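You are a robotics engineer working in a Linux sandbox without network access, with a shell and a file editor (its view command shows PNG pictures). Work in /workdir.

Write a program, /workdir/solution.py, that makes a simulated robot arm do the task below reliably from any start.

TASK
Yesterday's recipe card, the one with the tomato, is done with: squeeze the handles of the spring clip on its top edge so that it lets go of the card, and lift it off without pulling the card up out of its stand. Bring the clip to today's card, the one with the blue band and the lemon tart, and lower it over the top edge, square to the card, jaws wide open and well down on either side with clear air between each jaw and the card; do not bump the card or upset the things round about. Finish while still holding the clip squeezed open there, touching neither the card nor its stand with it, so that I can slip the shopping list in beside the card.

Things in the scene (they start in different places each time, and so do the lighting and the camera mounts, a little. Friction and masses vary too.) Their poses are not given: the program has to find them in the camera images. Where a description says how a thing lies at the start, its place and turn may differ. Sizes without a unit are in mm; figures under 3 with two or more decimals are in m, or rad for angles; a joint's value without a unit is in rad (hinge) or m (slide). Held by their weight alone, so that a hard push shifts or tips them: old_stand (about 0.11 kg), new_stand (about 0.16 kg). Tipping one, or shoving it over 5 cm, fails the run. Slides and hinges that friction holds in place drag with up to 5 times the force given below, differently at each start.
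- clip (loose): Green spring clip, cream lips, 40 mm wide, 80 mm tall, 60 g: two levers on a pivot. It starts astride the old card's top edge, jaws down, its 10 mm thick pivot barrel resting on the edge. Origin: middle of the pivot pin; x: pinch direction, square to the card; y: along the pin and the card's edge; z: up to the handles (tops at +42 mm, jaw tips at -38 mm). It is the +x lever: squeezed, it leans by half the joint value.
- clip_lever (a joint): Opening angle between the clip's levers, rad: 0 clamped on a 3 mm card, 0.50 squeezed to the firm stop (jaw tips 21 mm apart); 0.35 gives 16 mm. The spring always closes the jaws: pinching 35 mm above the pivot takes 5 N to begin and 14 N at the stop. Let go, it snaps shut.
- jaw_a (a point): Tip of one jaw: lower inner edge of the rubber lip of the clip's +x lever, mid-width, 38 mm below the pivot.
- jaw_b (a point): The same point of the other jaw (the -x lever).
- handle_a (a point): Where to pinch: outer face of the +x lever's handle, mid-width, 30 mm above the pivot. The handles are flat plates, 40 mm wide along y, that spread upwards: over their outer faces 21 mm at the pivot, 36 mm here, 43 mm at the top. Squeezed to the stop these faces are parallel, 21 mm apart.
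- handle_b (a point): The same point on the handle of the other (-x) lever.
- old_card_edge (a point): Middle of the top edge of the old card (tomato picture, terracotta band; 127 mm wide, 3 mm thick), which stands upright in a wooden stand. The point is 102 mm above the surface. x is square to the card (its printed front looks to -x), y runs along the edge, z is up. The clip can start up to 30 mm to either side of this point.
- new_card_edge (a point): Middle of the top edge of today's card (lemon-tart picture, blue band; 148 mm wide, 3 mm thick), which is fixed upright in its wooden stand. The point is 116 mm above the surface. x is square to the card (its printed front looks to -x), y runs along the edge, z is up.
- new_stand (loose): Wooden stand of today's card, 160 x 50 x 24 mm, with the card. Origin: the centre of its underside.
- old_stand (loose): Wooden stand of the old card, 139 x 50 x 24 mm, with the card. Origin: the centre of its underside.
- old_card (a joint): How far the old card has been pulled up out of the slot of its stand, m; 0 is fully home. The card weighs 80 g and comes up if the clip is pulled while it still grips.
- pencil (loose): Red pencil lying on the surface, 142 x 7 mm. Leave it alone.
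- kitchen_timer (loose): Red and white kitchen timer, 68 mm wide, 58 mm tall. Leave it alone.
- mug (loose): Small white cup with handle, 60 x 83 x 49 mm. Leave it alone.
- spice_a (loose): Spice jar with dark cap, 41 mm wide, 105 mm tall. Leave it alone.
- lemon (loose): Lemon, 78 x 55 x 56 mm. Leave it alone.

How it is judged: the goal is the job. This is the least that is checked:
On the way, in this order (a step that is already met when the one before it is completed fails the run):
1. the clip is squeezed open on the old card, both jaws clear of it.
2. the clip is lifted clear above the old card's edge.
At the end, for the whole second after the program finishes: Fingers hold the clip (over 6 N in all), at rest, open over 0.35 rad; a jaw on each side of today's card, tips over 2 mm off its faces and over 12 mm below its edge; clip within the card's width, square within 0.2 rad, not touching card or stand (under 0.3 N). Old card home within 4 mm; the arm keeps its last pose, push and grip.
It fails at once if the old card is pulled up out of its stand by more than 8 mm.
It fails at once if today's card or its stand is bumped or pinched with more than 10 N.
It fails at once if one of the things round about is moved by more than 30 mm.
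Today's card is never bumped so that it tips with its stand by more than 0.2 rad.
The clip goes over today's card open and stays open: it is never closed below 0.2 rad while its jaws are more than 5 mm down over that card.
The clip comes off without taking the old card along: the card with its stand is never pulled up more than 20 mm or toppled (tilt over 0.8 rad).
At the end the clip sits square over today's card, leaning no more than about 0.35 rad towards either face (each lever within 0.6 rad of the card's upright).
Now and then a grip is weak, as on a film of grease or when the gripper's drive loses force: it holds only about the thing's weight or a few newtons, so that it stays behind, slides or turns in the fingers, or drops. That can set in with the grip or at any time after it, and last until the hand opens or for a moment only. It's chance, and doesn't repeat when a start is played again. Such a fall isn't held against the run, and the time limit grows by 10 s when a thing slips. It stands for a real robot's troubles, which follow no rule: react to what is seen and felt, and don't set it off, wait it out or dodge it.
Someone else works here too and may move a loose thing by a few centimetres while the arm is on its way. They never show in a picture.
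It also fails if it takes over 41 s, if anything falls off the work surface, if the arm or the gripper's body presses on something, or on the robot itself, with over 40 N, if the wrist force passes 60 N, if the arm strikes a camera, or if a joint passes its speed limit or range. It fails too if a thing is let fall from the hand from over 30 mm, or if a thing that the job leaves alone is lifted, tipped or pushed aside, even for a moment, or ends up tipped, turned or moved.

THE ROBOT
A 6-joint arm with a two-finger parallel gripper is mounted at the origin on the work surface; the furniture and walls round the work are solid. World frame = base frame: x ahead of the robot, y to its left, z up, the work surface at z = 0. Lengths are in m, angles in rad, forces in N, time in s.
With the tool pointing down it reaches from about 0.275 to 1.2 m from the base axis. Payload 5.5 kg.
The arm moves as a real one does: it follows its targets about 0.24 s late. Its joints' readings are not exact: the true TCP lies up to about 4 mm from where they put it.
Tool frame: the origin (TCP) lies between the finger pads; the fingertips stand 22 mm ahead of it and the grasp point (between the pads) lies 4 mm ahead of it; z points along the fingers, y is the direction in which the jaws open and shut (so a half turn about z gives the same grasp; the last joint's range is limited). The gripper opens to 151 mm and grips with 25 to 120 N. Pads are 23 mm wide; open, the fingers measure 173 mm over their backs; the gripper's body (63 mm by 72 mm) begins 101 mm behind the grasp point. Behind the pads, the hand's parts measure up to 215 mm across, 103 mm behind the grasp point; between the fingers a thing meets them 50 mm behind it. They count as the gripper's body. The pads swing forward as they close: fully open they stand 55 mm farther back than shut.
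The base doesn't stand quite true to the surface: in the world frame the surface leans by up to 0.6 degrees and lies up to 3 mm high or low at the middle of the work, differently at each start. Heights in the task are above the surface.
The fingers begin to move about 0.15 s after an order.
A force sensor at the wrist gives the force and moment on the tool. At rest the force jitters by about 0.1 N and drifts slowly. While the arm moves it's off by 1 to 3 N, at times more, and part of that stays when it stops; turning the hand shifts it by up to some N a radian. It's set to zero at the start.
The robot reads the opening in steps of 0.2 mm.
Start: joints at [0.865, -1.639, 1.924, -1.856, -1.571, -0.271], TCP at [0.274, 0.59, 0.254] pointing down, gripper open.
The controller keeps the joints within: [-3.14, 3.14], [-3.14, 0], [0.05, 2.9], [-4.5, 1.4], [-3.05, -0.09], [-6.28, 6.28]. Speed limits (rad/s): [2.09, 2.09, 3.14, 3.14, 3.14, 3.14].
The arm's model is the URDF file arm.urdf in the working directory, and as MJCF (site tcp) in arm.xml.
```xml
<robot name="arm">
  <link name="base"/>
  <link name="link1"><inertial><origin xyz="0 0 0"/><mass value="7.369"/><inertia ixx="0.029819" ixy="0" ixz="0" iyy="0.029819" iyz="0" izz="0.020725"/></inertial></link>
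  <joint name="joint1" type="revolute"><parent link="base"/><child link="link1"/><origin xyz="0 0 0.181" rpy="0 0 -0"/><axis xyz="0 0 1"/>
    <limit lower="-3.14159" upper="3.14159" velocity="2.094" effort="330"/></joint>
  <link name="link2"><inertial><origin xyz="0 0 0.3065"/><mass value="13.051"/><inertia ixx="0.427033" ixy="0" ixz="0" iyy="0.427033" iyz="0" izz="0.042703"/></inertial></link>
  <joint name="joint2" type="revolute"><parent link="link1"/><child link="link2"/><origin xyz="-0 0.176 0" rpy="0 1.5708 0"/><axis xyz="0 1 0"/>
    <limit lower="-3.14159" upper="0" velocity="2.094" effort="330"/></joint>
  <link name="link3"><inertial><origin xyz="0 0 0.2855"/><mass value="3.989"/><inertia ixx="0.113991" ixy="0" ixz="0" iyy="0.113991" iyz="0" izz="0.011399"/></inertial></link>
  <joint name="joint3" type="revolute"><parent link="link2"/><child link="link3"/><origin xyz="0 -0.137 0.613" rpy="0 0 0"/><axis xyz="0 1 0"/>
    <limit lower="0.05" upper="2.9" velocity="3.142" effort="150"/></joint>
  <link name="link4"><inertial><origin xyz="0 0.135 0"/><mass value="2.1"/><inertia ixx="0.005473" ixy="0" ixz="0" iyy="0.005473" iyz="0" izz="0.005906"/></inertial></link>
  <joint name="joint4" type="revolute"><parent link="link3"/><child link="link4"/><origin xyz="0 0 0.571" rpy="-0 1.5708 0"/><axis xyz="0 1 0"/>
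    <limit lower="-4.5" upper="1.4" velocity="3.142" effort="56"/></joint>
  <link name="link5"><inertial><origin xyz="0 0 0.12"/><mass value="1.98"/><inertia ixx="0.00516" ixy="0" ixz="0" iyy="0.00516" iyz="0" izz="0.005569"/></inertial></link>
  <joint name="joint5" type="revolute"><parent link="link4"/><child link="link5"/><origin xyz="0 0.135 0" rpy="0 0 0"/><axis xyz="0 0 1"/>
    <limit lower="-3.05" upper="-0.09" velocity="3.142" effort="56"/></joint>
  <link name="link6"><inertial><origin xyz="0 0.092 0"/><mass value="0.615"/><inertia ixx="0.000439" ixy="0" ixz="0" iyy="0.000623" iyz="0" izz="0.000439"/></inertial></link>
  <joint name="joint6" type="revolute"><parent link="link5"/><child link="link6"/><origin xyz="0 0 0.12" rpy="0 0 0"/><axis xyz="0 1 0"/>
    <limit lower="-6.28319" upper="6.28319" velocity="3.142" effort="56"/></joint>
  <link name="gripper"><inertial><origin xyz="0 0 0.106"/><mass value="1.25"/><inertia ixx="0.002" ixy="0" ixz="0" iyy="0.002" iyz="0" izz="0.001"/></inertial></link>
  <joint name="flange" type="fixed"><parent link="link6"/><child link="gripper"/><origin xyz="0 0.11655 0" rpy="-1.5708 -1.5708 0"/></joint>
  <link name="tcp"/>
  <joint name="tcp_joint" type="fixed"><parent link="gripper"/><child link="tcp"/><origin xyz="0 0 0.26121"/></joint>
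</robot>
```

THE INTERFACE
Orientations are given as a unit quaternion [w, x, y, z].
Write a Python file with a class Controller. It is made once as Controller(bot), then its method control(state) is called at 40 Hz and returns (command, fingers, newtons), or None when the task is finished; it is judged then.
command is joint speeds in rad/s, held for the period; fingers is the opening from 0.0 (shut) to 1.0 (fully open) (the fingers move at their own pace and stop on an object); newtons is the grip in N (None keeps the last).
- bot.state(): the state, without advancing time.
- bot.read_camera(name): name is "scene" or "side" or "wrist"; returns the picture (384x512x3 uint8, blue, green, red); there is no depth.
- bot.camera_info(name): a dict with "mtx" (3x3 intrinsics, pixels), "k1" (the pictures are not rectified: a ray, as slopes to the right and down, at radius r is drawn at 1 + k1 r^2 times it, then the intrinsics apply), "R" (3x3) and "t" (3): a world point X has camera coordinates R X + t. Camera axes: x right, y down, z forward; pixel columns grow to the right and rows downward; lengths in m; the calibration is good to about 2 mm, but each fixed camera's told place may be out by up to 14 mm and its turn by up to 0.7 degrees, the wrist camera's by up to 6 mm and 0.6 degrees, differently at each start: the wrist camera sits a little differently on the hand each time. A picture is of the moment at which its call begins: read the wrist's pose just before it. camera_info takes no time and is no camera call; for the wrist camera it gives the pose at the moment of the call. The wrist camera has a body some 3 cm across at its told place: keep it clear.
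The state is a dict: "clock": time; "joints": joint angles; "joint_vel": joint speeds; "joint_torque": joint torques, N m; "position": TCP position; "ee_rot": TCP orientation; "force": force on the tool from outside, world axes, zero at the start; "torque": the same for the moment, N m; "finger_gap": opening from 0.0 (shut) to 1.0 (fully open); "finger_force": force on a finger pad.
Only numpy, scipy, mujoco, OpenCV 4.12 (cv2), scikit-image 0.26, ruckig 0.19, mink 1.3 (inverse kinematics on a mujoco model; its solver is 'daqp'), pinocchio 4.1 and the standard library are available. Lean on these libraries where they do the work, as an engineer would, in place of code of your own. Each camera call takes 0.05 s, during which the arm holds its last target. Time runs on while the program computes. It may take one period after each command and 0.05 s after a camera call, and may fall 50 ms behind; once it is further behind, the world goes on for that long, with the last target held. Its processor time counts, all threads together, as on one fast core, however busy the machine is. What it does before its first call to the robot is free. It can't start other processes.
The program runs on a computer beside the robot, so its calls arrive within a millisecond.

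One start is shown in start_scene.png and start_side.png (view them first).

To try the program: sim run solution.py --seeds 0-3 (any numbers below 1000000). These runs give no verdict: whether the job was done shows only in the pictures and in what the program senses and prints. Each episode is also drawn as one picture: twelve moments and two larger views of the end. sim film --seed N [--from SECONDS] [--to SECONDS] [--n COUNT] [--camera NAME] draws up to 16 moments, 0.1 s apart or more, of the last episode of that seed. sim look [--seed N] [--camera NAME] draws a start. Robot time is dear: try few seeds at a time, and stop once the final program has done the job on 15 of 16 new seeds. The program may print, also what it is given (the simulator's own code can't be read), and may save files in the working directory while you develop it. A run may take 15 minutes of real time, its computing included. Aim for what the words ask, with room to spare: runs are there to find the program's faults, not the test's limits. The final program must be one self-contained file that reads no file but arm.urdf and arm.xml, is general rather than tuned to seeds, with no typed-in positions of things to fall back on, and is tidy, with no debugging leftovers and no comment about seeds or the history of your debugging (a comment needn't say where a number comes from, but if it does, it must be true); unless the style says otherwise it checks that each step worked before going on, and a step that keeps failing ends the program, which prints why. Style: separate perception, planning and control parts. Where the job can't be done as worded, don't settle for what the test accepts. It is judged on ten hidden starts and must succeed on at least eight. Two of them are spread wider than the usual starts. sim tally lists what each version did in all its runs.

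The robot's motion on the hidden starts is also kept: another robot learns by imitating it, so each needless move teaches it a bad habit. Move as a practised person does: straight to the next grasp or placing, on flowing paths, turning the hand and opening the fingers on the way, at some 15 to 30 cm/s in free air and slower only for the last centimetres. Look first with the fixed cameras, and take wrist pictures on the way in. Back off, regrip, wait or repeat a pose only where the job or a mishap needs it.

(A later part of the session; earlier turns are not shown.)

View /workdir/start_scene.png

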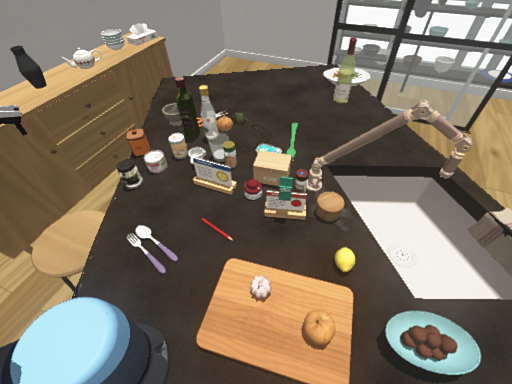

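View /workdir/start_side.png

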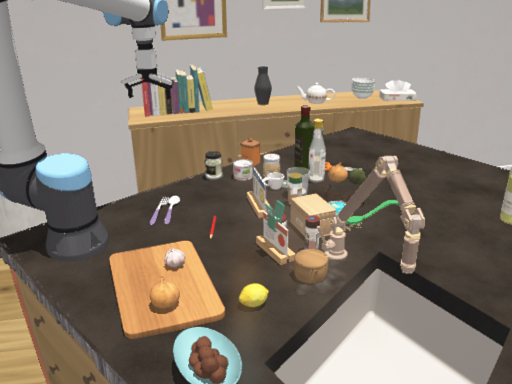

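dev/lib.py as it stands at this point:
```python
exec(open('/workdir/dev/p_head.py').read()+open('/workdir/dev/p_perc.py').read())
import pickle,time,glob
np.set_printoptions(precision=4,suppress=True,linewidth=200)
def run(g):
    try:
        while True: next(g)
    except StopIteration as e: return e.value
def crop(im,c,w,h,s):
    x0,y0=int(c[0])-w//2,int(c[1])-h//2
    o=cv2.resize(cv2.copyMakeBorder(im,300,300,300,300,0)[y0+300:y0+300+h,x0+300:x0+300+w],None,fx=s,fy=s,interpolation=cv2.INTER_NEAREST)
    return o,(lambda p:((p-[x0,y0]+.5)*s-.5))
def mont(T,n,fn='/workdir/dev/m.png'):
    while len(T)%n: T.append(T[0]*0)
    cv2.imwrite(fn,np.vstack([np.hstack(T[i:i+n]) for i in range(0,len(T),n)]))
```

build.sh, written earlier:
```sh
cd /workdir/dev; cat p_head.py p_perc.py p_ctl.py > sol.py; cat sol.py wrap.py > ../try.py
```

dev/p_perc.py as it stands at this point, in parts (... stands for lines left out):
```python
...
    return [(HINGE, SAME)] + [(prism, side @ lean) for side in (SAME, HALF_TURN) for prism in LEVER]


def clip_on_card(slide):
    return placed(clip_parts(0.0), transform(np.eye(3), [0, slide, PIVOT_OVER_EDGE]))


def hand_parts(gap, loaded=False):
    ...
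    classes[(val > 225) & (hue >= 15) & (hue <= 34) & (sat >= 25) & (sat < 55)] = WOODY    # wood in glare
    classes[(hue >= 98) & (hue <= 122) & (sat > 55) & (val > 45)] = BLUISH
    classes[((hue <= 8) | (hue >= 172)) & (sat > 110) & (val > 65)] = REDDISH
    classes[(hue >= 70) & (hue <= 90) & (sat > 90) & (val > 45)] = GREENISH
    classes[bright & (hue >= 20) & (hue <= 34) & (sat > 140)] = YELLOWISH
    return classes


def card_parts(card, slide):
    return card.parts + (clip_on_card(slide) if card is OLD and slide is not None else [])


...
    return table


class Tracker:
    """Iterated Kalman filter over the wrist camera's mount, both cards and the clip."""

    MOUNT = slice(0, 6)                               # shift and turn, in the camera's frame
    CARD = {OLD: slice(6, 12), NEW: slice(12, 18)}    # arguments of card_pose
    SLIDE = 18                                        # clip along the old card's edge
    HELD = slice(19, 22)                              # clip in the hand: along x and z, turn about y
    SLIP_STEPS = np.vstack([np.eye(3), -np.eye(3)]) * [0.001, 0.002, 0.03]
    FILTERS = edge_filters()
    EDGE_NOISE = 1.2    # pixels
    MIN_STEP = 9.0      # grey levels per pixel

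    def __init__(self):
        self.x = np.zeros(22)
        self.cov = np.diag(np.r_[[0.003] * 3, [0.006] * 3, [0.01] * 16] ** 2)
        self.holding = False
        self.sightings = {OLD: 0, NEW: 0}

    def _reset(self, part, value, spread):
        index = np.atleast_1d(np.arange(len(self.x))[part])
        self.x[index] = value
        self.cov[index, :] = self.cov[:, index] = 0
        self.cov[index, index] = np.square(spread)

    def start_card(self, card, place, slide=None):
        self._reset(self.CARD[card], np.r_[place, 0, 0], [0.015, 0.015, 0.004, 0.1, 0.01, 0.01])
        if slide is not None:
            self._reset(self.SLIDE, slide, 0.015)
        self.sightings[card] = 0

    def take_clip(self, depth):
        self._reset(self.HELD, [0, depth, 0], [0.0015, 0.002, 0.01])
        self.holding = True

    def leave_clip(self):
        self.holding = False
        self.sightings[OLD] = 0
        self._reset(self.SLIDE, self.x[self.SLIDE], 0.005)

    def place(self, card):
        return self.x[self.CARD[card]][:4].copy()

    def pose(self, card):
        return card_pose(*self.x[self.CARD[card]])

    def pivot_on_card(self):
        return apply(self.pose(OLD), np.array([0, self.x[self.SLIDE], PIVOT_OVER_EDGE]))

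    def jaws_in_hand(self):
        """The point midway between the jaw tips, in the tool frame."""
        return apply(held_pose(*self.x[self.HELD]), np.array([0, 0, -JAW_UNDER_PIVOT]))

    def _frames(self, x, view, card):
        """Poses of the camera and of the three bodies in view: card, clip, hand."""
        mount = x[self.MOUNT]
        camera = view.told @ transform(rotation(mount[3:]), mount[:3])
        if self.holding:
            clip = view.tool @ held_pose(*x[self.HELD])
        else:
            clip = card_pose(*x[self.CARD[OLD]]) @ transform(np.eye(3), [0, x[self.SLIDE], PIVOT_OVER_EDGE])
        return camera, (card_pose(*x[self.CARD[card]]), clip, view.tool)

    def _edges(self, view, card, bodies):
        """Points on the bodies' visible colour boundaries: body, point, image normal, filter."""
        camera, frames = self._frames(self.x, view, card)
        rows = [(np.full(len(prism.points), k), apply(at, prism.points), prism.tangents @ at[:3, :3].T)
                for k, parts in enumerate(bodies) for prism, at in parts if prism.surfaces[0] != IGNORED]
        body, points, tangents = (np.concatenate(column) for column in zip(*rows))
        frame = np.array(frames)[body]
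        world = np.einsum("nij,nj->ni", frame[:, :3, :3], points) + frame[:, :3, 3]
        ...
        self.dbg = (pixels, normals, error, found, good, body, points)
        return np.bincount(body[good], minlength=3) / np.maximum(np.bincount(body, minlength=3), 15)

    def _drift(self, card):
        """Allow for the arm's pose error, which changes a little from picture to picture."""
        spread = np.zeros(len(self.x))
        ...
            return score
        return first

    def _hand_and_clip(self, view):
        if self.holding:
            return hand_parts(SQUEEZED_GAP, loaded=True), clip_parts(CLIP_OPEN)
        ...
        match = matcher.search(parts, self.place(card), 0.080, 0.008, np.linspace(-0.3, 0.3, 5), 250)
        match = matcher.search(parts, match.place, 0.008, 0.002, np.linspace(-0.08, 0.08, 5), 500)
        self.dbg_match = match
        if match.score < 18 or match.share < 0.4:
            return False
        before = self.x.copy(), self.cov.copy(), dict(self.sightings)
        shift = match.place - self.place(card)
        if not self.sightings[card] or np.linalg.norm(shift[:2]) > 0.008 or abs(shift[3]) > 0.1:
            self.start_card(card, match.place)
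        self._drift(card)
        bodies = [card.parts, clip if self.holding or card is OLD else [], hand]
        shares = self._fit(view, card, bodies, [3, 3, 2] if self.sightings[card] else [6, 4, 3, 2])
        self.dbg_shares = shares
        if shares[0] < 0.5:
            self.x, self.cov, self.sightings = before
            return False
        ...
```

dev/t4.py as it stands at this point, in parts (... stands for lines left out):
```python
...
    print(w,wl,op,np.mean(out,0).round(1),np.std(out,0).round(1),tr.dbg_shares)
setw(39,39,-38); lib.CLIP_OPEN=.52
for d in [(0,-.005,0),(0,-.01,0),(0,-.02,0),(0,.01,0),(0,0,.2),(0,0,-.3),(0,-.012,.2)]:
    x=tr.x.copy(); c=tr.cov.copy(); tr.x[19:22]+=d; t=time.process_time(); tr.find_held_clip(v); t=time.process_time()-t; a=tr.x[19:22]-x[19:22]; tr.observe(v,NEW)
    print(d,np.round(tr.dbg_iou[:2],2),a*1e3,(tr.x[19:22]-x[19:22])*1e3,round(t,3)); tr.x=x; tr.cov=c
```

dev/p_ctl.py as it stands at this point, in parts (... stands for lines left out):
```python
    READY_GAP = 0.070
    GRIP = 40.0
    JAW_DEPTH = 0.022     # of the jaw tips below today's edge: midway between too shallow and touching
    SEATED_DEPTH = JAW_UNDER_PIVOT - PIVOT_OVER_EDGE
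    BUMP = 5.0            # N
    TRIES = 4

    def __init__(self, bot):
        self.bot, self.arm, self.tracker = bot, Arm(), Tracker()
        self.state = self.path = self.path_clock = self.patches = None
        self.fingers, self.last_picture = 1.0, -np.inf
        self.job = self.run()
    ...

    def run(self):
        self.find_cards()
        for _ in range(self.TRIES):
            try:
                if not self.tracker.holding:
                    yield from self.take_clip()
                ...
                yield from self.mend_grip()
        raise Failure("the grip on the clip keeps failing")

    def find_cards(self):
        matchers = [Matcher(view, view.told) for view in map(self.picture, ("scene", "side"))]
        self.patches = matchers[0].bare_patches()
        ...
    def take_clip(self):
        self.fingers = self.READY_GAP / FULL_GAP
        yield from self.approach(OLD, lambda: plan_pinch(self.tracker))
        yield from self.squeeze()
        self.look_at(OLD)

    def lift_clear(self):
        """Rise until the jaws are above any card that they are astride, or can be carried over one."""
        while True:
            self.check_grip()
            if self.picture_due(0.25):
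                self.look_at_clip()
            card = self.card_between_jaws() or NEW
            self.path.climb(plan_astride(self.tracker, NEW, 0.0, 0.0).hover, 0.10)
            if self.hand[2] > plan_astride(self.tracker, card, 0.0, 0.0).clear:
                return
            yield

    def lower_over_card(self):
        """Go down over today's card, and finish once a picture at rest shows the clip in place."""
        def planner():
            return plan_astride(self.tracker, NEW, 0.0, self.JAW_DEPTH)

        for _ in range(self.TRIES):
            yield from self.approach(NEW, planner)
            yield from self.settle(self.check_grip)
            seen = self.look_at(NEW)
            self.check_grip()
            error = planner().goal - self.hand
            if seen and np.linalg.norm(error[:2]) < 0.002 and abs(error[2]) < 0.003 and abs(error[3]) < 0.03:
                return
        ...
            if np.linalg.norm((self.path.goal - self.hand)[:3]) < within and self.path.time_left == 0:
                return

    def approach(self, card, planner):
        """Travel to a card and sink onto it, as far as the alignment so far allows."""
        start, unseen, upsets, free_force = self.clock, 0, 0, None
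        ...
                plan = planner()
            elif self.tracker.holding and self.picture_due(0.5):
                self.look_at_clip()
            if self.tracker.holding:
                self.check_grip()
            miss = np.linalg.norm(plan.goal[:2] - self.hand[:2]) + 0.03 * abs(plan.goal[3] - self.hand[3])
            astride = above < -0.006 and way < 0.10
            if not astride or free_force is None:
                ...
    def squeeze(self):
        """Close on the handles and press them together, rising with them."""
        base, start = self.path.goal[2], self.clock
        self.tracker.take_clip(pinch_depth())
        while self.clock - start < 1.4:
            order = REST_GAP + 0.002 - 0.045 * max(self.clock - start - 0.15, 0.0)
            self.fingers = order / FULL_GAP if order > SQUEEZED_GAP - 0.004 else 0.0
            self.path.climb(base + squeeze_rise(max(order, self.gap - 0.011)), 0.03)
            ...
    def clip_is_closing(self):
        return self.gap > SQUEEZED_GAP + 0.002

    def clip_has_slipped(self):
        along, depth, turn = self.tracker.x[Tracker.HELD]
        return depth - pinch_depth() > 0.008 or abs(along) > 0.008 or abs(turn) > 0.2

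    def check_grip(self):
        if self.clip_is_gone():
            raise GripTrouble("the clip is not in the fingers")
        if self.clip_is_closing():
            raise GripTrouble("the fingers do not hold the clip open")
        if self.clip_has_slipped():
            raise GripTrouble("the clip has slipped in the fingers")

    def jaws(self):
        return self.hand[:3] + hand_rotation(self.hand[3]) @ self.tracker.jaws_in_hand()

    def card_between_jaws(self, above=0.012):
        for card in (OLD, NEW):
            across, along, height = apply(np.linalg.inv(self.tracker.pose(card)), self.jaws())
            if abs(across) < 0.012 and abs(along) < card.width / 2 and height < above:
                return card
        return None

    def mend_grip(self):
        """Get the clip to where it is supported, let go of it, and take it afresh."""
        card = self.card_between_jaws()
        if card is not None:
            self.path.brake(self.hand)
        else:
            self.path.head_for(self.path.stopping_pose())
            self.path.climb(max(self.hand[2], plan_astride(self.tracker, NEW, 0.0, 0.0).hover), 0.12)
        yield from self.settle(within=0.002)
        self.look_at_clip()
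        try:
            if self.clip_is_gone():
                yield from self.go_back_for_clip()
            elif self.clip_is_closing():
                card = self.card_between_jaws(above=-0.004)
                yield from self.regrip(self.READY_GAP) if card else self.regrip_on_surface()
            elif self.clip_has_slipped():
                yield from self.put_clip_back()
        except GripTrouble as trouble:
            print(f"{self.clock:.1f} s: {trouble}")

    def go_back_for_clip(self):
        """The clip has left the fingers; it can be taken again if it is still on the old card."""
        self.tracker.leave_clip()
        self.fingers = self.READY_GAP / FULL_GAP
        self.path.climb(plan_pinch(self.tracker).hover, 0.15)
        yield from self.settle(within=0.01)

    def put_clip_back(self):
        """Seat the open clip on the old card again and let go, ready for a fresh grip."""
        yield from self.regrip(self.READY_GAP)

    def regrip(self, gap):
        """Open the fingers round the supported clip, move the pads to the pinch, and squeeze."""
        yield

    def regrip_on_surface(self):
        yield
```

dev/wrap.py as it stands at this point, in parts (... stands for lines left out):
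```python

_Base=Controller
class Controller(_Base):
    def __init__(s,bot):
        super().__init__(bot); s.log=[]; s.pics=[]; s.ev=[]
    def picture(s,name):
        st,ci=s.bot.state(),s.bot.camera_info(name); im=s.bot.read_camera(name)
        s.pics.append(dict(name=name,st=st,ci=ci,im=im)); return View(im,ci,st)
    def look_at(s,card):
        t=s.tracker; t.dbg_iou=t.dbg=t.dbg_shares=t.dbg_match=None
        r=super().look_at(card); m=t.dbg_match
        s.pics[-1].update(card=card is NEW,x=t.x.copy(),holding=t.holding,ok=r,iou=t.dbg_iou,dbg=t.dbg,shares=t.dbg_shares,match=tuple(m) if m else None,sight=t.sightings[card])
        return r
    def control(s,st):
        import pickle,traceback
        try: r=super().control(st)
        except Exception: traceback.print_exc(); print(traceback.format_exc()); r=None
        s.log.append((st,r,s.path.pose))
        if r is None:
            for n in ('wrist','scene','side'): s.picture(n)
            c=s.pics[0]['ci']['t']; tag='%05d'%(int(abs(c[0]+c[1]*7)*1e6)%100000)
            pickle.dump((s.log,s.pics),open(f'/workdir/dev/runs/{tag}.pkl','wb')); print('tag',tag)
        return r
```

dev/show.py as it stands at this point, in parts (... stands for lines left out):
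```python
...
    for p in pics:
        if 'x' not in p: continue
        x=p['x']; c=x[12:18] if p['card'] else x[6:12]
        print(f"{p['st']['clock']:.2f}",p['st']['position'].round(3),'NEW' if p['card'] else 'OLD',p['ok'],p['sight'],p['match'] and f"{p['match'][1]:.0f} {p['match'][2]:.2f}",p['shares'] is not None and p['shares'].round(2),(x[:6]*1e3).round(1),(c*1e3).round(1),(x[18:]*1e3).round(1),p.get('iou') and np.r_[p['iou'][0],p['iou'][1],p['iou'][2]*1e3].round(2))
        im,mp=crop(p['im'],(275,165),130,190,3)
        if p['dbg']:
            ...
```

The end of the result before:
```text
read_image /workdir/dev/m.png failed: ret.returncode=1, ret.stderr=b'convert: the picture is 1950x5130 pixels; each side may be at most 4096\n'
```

```bash
cd /workdir/dev; rm runs/27967.pkl runs/80007.pkl runs/93901.pkl; cat > t5.py <<'E'
from lib import *
from show import load
log,pics=load('94561'); T=[]
pal=np.uint8([[90,0,90],[0,0,0],[60,140,220],[255,255,255],[255,0,0],[0,0,255],[0,255,0],[0,255,255],[50,50,50]])
P=[p for p in pics if p['name']=='wrist' and p['st']['clock']>6.9]
for p in (P[0],P[13],P[-1]):
    T+=[crop(p['im'],(280,190),110,150,4)[0],crop(pal[colour_classes(p['im'])],(280,190),110,150,4)[0]]
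    print(cv2.cvtColor(p['im'],cv2.COLOR_BGR2HSV)[180:230:12,290:298:4].reshape(-1,3).T)
mont(T,3)
E
python t5.py
```

View /workdir/dev/m.png

View /workdir/pics/part_0_8.png

```text
[[ 73  79  75  77  78  81  80  82  79  82]
 [ 76 122  95  91 101 156 123 172 140 181]
 [ 97 138  89  95  88 152  85 169  82 179]]
[[ 67  78  70  72  75  81  76  82  78  83]
 [ 70 120  84  84  95 155 100 171 144 182]
 [ 95 147  88  94  86 155  87 171  85 181]]
[[ 68  80  72  74  75  82  78  82  80  83]
 [ 76 138  95  93 113 158 122 173 141 181]
 [ 91 146  86  93  88 158  88 172  83 185]]
```

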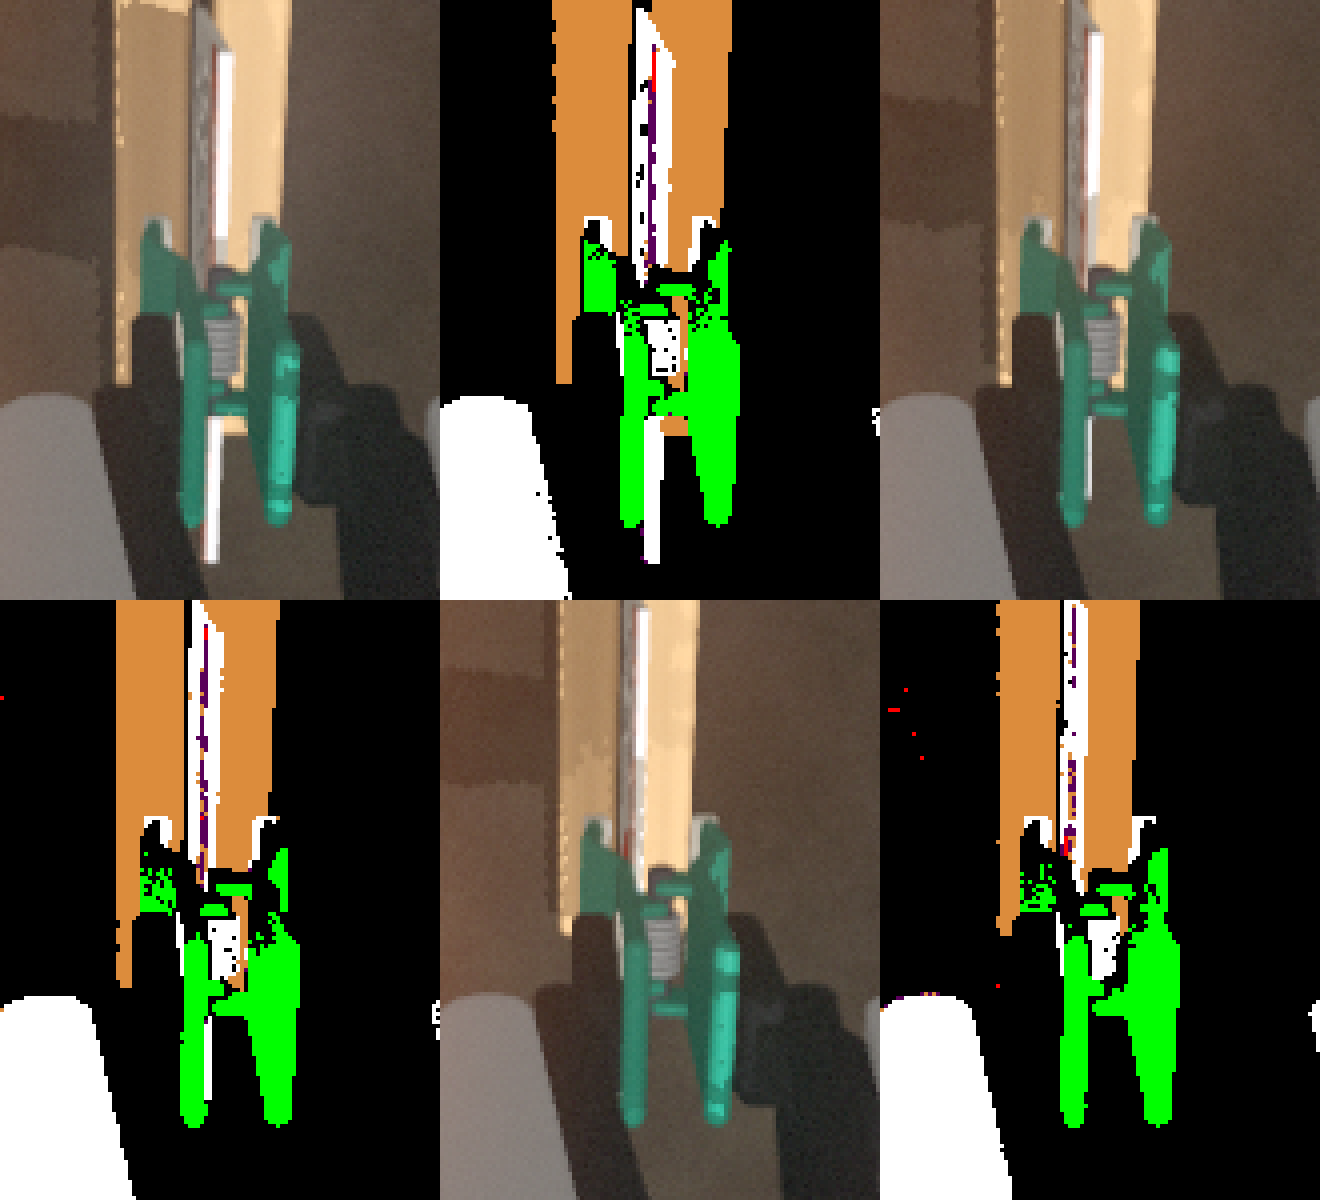

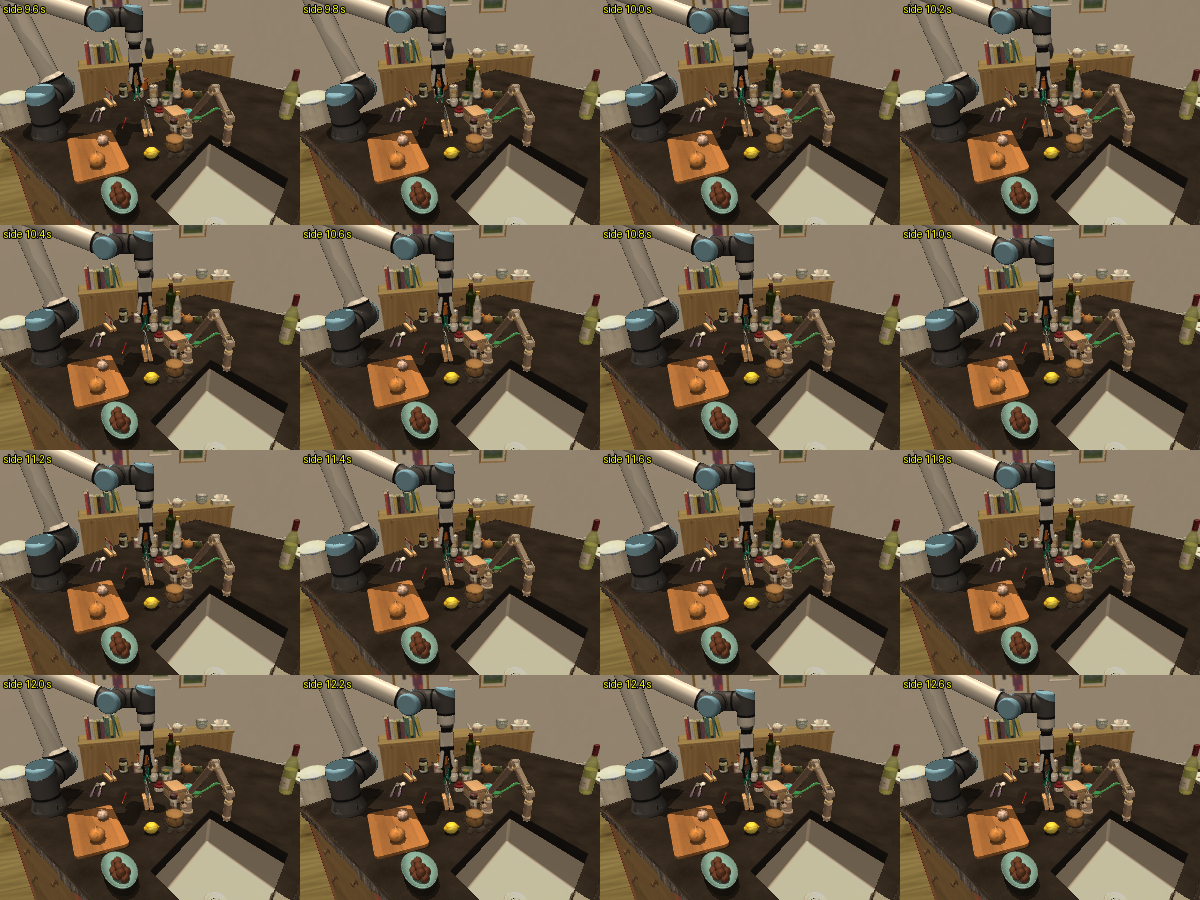

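```bash
cd /workdir/dev; python - <<'E'
s=open('p_perc.py').read()
s=s.replace("classes[(hue >= 70) & (hue <= 90) & (sat > 90) & (val > 45)] = GREENISH","classes[(hue >= 58) & (hue <= 90) & (cv2.subtract(image[..., 1], image[..., 2]) > 14)] = GREENISH")
s=s.replace('''def clip_on_card(slide):
    return placed(clip_parts(0.0), transform(np.eye(3), [0, slide, PIVOT_OVER_EDGE]))
''','''def pose_on_card(slide, perch=0.0):
    """The clip in its card's frame: along the edge, and perched above its seat."""
    return transform(np.eye(3), [0, slide, PIVOT_OVER_EDGE + perch])
''').replace("(clip_on_card(slide) if","(placed(clip_parts(0.0), pose_on_card(slide)) if")
a=s.index("class Tracker"); b=s.index("    def _edges")
s=s[:a]+'''class Tracker:
    """Iterated Kalman filter over the wrist camera's mount, both cards and the clip."""

    MOUNT = slice(0, 6)                               # shift and turn, in the camera's frame
    CARD = {OLD: slice(6, 12), NEW: slice(12, 18)}    # arguments of card_pose
    SLIDE, PERCH = 18, 19                             # arguments of pose_on_card
    HELD = slice(20, 23)                              # arguments of held_pose
    SLIP_STEPS = np.vstack([np.eye(3), -np.eye(3)]) * [0.001, 0.002, 0.03]
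    FILTERS = edge_filters()
    EDGE_NOISE = 1.2    # pixels
    MIN_STEP = 9.0      # grey levels per pixel

    def __init__(self):
        self.x = np.zeros(23)
        self.cov = np.diag(np.r_[[0.003] * 3, [0.006] * 3, [0.0002] * 17] ** 2)
        self.holding = False
        self.sightings = {OLD: 0, NEW: 0}

    def _reset(self, part, value, spread):
        index = np.atleast_1d(np.arange(len(self.x))[part])
        self.x[index] = value
        self.cov[index, :] = self.cov[:, index] = 0
        self.cov[index, index] = np.square(spread)

    def start_card(self, card, place, slide=None):
        self._reset(self.CARD[card], np.r_[place, 0, 0], [0.015, 0.015, 0.004, 0.1, 0.01, 0.01])
        if slide is not None:
            self._reset(self.SLIDE, slide, 0.015)
        self.sightings[card] = 0

    def take_clip(self, depth):
        self._reset(self.HELD, [0, depth, 0], [0.0015, 0.002, 0.01])
        self.holding = True

    def leave_clip(self):
        """The clip is back on the old card, though perhaps not fully down."""
        self._reset(self.SLIDE, self.x[self.SLIDE], 0.005)
        self._reset(self.PERCH, 0.005, 0.010)
        self.holding = False
        self.sightings[OLD] = 0

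    def place(self, card):
        return self.x[self.CARD[card]][:4].copy()

    def pose(self, card):
        return card_pose(*self.x[self.CARD[card]])

    def held(self):
        return self.x[self.HELD].copy()

    def pivot_on_card(self):
        return (self.pose(OLD) @ pose_on_card(self.x[self.SLIDE], self.x[self.PERCH]))[:3, 3]

    def jaws_in_hand(self):
        """The point midway between the jaw tips, in the tool frame."""
        return apply(held_pose(*self.held()), np.array([0, 0, -JAW_UNDER_PIVOT]))

    def _frames(self, x, view, card):
        """Poses of the camera and of the three bodies in view: card, clip, hand."""
        mount = x[self.MOUNT]
        camera = view.told @ transform(rotation(mount[3:]), mount[:3])
        if self.holding:
            clip = view.tool @ held_pose(*x[self.HELD])
        else:
            clip = card_pose(*x[self.CARD[OLD]]) @ pose_on_card(x[self.SLIDE], x[self.PERCH])
        return camera, (card_pose(*x[self.CARD[card]]), clip, view.tool)

'''+s[b:]
a=s.index("    def _drift"); b=s.index("    def _hand_and_clip")
s=s[:a]+'''    def _drift(self, part, spread):
        index = np.arange(len(self.x))[part]
        self.cov[index, index] += np.square(spread)

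    def _slipped_pose(self, view):
        """Search for the held clip's green silhouette. None, unless it is clearly not as expected."""
        camera, _ = self._frames(self.x, view, OLD)
        levers = [apply(at, prism.corners) for prism, at in clip_parts(CLIP_OPEN) if prism.surfaces[0] == GREEN]
        centre = view.pixels(camera, apply(view.tool, np.array([0, 0, 0.02]))).astype(int)
        (left, top), (height, width) = centre - [35, 70], (140, 70)

        def silhouette(shapes, pose):
            mask = np.zeros((height, width), np.uint8)
            for shape in shapes:
                pixels = view.pixels(camera, apply(pose, shape)) - [left, top]
                cv2.fillConvexPoly(mask, cv2.convexHull(np.int32(pixels * 16)), 1, shift=4)
            return mask > 0

        fingers = [apply(at, prism.corners) for prism, at in hand_parts(SQUEEZED_GAP + 0.004, loaded=True)]
        visible = ~silhouette(fingers, view.tool)
        seen = (colour_classes(view.image[top:top + height, left:left + width]) == GREENISH) & visible

        def overlap(held):
            expected = silhouette(levers, view.tool @ held_pose(*held)) & visible
            return (expected & seen).sum() / max((expected | seen).sum(), 1)

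        best = self.held()
        score = first = overlap(best)
        for scale in (4, 2, 1):
            for _ in range(6):
                tries = best + scale * self.SLIP_STEPS
                scores = [overlap(guess) for guess in tries]
                if max(scores) <= score + 0.005:
                    break
                best, score = tries[np.argmax(scores)], max(scores)
        self.dbg_iou = (first, score, best)
        return best if score > first + 0.05 else None

    def observe_held_clip(self, view):
        """Follow the clip in the fingers. A jump is believed only if the edges fit it better too."""
        hand, clip = self._hand_and_clip(view)
        self._drift(self.HELD, [0.0002, 0.0007, 0.002])
        before = self.x.copy(), self.cov.copy()
        guess = self._slipped_pose(view)
        share = self._fit(view, OLD, [[], clip, hand], [3, 2])[1]
        if guess is not None:
            stayed = self.x, self.cov
            self.x, self.cov = before
            self._reset(self.HELD, guess, [0.002, 0.004, 0.08])
            if self._fit(view, OLD, [[], clip, hand], [4, 3, 2])[1] < share + 0.02:
                self.x, self.cov = stayed

'''+s[b:]
s=s.replace("        self._drift(card)\n","        # The arm's own pose error changes a little from picture to picture.\n        self._drift(self.CARD[card], [0.0005, 0.0005, 0.0003, 0.002, 0.001, 0.001])\n")
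s=s.replace("match.share < 0.4","match.share < 0.33")
s=s.replace("        if shares[0] < 0.5:","        if shares[0] < 0.5 or (card is OLD and shares[1] < 0.4):")
open('p_perc.py','w').write(s)

s=open('p_ctl.py').read()
s=s.replace("find_held_clip","observe_held_clip")
s=s.replace("self.path_clock = self.patches = None","self.path_clock = self.patches = self.trusted_hold = None")
s=s.replace("self.state = self.path = self.path_clock = self.patches = self.trusted_hold = None","self.state = self.hand = self.gap = self.clock = None\n        self.path = self.path_clock = self.patches = self.trusted_hold = None")
s=s.replace("TRIES = 4","TRIES = 5")
s=s.replace("def approach(self, card, planner):","def approach(self, card, planner, check=lambda: None):").replace('''            if self.tracker.holding:
                self.check_grip()
            miss''','''            check()
            miss''').replace("self.approach(NEW, planner)","self.approach(NEW, planner, self.check_grip)")
s=s.replace('''        self.tracker.take_clip(pinch_depth())
''','''        self.tracker.take_clip(pinch_depth())
        self.trusted_hold = self.tracker.held()
''')
s=s.replace('''            yield
        self.check_grip()
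''','''            yield
        self.check_squeeze()
''')
s=s.replace('''        yield from self.squeeze()
        self.look_at(OLD)
''','''        yield from self.squeeze()
''')
s=s.replace('''            card = self.card_between_jaws() or NEW
            self.path.climb(plan_astride(self.tracker, NEW, 0.0, 0.0).hover, 0.10)
            if self.hand[2] > plan_astride(self.tracker, card, 0.0, 0.0).clear:
                return
            yield
''','''            self.path.climb(self.carry_height(), 0.10)
            if self.hand[2] > plan_astride(self.tracker, card, 0.0, 0.0).clear:
                return
            yield
''').replace('''can be carried over one."""
        while True:
            self.check_grip()
            if self.picture_due(0.25):
                self.look_at_clip()
''','''can be carried over one."""
        card = self.card_between_jaws() or NEW
        while True:
            if self.picture_due(0.275):
                self.look_at_clip()
            self.check_grip()
''')
a=s.index("    def clip_has_slipped")
s=s[:a]+'''    def clip_has_slipped(self):
        return (np.abs(self.tracker.held() - self.trusted_hold) > [0.008, 0.008, 0.15]).any()

    def check_squeeze(self):
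        if self.clip_is_gone():
            raise GripTrouble("the clip is not in the fingers")
        if self.clip_is_closing():
            raise GripTrouble("the fingers do not hold the clip open")

    def check_grip(self):
        self.check_squeeze()
        if self.clip_has_slipped():
            raise GripTrouble("the clip has slipped in the fingers")

    def carry_height(self):
        return plan_astride(self.tracker, NEW, 0.0, 0.0).hover

    def card_between_jaws(self, above=0.012):
        """The card that the jaws are astride, or less than `above` over."""
        jaws = self.hand[:3] + hand_rotation(self.hand[3]) @ self.tracker.jaws_in_hand()
        for card in (OLD, NEW):
            across, along, height = apply(np.linalg.inv(self.tracker.pose(card)), jaws)
            if abs(across) < 0.012 and abs(along) < card.width / 2 and height < above:
                return card
        return None

    def mend_grip(self):
        """Stop and see how the clip is held. If need be, let go of it where it is supported and take it afresh."""
        card, first_seen = self.card_between_jaws(), self.tracker.held()
        if card is not None:
            self.path.brake(self.hand)
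        else:
            self.path.head_for(self.path.stopping_pose())
            self.path.climb(max(self.hand[2], self.carry_height()), 0.12)
        yield from self.settle(within=0.001)
        self.look_at_clip()
        held = self.tracker.held()
        sag = held[1] - pinch_depth()
        if self.clip_is_gone():
            yield from self.go_back_for_clip(card)
        elif self.clip_is_closing():
            if self.card_between_jaws(above=-0.004):
                yield from self.regrip(self.hand[2] - sag)
            else:
                yield from self.regrip_on_surface()
        elif self.clip_has_slipped():
            steady = abs(held[1] - first_seen[1]) < 0.002 and sag < 0.018 and abs(held[2]) < 0.2
            if steady and card is not OLD:
                self.trusted_hold = held
            else:
                yield from self.regrip_on_old_card()

    def go_back_for_clip(self, card):
        """The clip has left the fingers. It can be taken again if it stayed on the old card."""
        if card is not OLD:
            raise Failure("the clip has dropped, and it cannot be squeezed where it lies")
        self.tracker.leave_clip()
        self.fingers = self.READY_GAP / FULL_GAP
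        self.path.climb(plan_pinch(self.tracker).clear + 0.015, 0.12)
        yield from self.settle(within=0.005)

    def regrip_on_old_card(self):
        along = self.tracker.x[Tracker.SLIDE]
        if self.card_between_jaws() is not OLD:
            while self.card_between_jaws():
                self.path.climb(self.carry_height(), 0.08)
                yield
        yield from self.approach(OLD, lambda: plan_astride(self.tracker, OLD, along, 0.018), self.check_squeeze)
        pivot = self.tracker.place(OLD)[2] + PIVOT_OVER_EDGE
        yield from self.press_down(pivot + pinch_depth() - 0.002)
        yield from self.regrip(pivot + pinch_depth() - squeeze_rise(SQUEEZED_GAP))

    def regrip_on_surface(self):
        """A closed clip fits over no card, so it is stood on its jaws on a bare patch."""
        spot = plan_rest(self.patches, self.hand[:2])
        self.path.head_for(np.r_[spot, self.hand[2:]])
        while np.linalg.norm(spot - self.hand[:2]) > 0.01:
            if not self.clip_is_closing():
                return
            yield
        pivot = self.tracker.place(OLD)[2] - OLD.height + JAW_UNDER_PIVOT
        pinch = pivot + pinch_depth() - squeeze_rise(SQUEEZED_GAP)
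        self.path.climb(pinch + 0.025, 0.15)
        yield from self.settle(within=0.003)
        yield from self.press_down(pinch - 0.005)
        if self.clip_is_closing():
            yield from self.regrip(pinch)

    def press_down(self, lowest):
        """Sink slowly until the clip bears on something."""
        self.path.climb(lowest, 0.02)
        for _ in range(6):
            yield
        free_force = self.state["force"][2]
        while self.hand[2] > lowest + 0.001 and self.state["force"][2] - free_force < 2.5:
            yield
        self.path.brake(self.hand)

    def regrip(self, height):
        """Open the fingers just clear of the supported clip, bring them to `height`, and squeeze again."""
        self.fingers = (REST_GAP + 0.010) / FULL_GAP
        start = self.clock
        while self.gap < REST_GAP + 0.008 and self.clock - start < 1.0:
            yield
        self.path.climb(height, 0.05)
        yield from self.settle(within=0.002)
        yield from self.squeeze()
'''
s=s.replace('''        if self.card_between_jaws() is not OLD:
            while self.card_between_jaws():
                self.path.climb(self.carry_height(), 0.08)
                yield
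''','''        while self.card_between_jaws() is NEW:
            self.path.climb(self.carry_height(), 0.08)
            yield
''')
a=s.index("        for _ in range(self.TRIES):\n            try"); b=s.index("    def find_cards")
s=s[:a]+'''        for attempt in range(self.TRIES):
            try:
                if attempt:
                    yield from self.mend_grip()
                if not self.tracker.holding:
                    yield from self.take_clip()
                yield from self.lift_clear()
                yield from self.lower_over_card()
                return
            except GripTrouble as trouble:
                print(f"{self.clock:.1f} s: {trouble}")
        raise Failure("the grip on the clip keeps failing")

'''+s[b:]
s=s.replace("    SEATED_DEPTH = JAW_UNDER_PIVOT - PIVOT_OVER_EDGE\n","")
open('p_ctl.py','w').write(s)

open('wrap.py','w').write('''
_Base=Controller
class Controller(_Base):
    def __init__(s,bot):
        super().__init__(bot); s.log=[]; s.pics=[]
    def picture(s,name):
        st,ci=s.bot.state(),s.bot.camera_info(name); v=super().picture(name)
        s.pics.append(dict(name=name,st=st,ci=ci,im=v.image)); return v
    def look_at_clip(s):
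        t=s.tracker; t.dbg_iou=t.dbg=t.dbg_shares=t.dbg_match=None
        v=super().look_at_clip()
        s.pics[-1].update(card=None,x=t.x.copy(),holding=t.holding,ok=None,iou=t.dbg_iou,dbg=t.dbg,shares=None,match=None,sight=0)
        return v
    def look_at(s,card):
        t=s.tracker
        r=super().look_at(card); m=t.dbg_match
        s.pics[-1].update(card=card is NEW,x=t.x.copy(),ok=r,dbg=t.dbg,shares=t.dbg_shares,match=tuple(m) if m else None,sight=t.sightings[card])
        return r
    def control(s,st):
        import pickle,traceback
        try: r=super().control(st)
        except Exception: print(traceback.format_exc()); r=None
        s.log.append((st,r,s.path.pose))
        if r is None:
            t=s.tracker; j=apply(np.linalg.inv(t.pose(NEW)),s.hand[:3]+hand_rotation(s.hand[3])@t.jaws_in_hand())
            print('end %.1f'%st['clock'],'jaws',(j*1e3).round(1),'held',(t.held()*1e3).round(1),'gap %.1f'%(s.gap*1e3),'pics',len(s.pics),'misses',sum(p.get('ok') is False for p in s.pics),'minshare',[round(float(min([p['match'][2] for p in s.pics if p.get('ok')]+[1])),2),round(float(min([p['shares'][0] for p in s.pics if p.get('ok')]+[1])),2)])
            for n in ('wrist','scene','side'): s.picture(n)
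            c=s.pics[0]['ci']['t']; tag='%05d'%(int(abs(c[0]+c[1]*7)*1e6)%100000)
            pickle.dump((s.log,s.pics[:100]),open(f'/workdir/dev/runs/{tag}.pkl','wb')); print('tag',tag)
        return r
''')
s=open('show.py').read()
s=s.replace("mont(T,5)","mont(T[-20:],5)").replace("'NEW' if p['card'] else 'OLD'","{True:'NEW',False:'OLD',None:'clip'}[p['card']]")
open('show.py','w').write(s)
E
cat > t4.py <<'E'
from lib import *
from show import load
for tag in ('94561','60106','04794'):
    pics=load(tag)[1]; tr=Tracker(); P=[p for p in pics if 'x' in p and p['ok']]
    if tag=='94561': P=P[::3]+[dict(p,holding=True,card=None) for p in pics if p['name']=='wrist' and p['st']['clock']>6.9][::3]; 
    tr.start_card(OLD,P[0]['x'][6:10],P[0]['x'][18]); tr.start_card(NEW,P[0]['x'][12:16]); o=[]
    for p in P:
        v=View(p['im'],p['ci'],p['st'])
        if p['holding'] and not tr.holding: tr.take_clip(.0333)
        if tr.holding: tr.observe_held_clip(v); o.append(tr.dbg_iou[1]-tr.dbg_iou[0])
        if p['card'] is not None: ok=tr.observe(v,NEW if p['card'] else OLD); print(ok*1,round(float(tr.dbg_match.share),2),end=' | ')
    print('\n',tr.held()*1e3,np.round(o,2))
    for d in [(0,-.005,0),(0,-.01,0),(0,-.02,0),(0,0,.2),(0,0,-.3),(0,-.012,.2)]:
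        x=tr.x.copy(); c=tr.cov.copy(); tr.x[20:]+=d; t=time.process_time(); tr.observe_held_clip(v); t=time.process_time()-t
        print(d,np.round(tr.dbg_iou[:2],2),((tr.x[20:]-x[20:])*1e3).round(1),round(t,3)); tr.x=x; tr.cov=c
E
OMP_NUM_THREADS=1 python t4.py; sh build.sh
```

```text
1 0.78 | 1 0.76 | 1 0.75 | 1 0.77 | 1 0.74 | 1 0.78 | 1 0.76 | 1 0.79 | 1 0.77 | 1 0.82 | 1 0.8 | 1 0.8 | 1 0.82 | 1 0.78 | 
 [ 0.7199 31.7277 -7.4732] [0.02 0.01 0.01 0.02 0.02 0.02 0.02 0.01]
(0, -0.005, 0) [0.76 0.81] [ 0.1 -4.5  0.4] 0.013
(0, -0.01, 0) [0.7 0.8] [  0.2   0.  -14.9] 0.021
(0, -0.02, 0) [0.56 0.8 ] [  0.3  -0.3 -16.9] 0.021
(0, 0, 0.2) [0.68 0.8 ] [  0.3  -0.3 -15.2] 0.019
(0, 0, -0.3) [0.61 0.8 ] [  0.3  -0.3 -16.9] 0.02
(0, -0.012, 0.2) [0.62 0.8 ] [  0.3  -0.3 -15.2] 0.022
1 0.64 | 1 0.72 | 1 0.74 | 1 0.78 | 1 0.81 | 1 0.81 | 1 0.81 | 1 0.81 | 1 0.74 | 1 0.87 | 1 0.85 | 1 0.85 | 1 0.78 | 1 0.77 | 1 0.79 | 1 0.77 | 1 0.76 | 
 [  1.825   29.4548 -11.4091] [0.02 0.   0.01 0.01 0.01 0.01 0.01 0.02 0.01]
(0, -0.005, 0) [0.75 0.81] [  0.4  -0.  -20.6] 0.023
(0, -0.01, 0) [0.69 0.81] [  0.4  -0.2 -21.5] 0.02
(0, -0.02, 0) [0.56 0.81] [  0.4  -0.2 -21.5] 0.022
(0, 0, 0.2) [0.69 0.81] [  0.7  -0.5 -25.1] 0.021
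(0, 0, -0.3) [0.58 0.81] [  0.4  -0.2 -21.5] 0.021
(0, -0.012, 0.2) [0.63 0.81] [  0.7  -0.5 -25.1] 0.023
1 0.7 | 1 0.73 | 1 0.8 | 1 0.81 | 1 0.78 | 1 0.81 | 1 0.69 | 1 0.5 | 1 0.63 | 1 0.7 | 1 0.71 | 1 0.7 | 1 0.69 | 1 0.65 | 
 [  1.5592  29.965  -14.0138] [0.03 0.   0.01 0.   0.   0.   0.   0.  ]
(0, -0.005, 0) [0.77 0.81] [ 0.1 -4.5  0.5] 0.012
(0, -0.01, 0) [0.7  0.82] [ 0.1 -0.1 -5.8] 0.022
(0, -0.02, 0) [0.56 0.82] [ 0.1 -0.1 -5.8] 0.023
(0, 0, 0.2) [0.7  0.82] [ 0.1 -0.1 -6.2] 0.023
(0, 0, -0.3) [0.58 0.82] [ 0.1 -0.1 -5.8] 0.022
(0, -0.012, 0.2) [0.64 0.82] [ 0.1 -0.1 -6.2] 0.025
```

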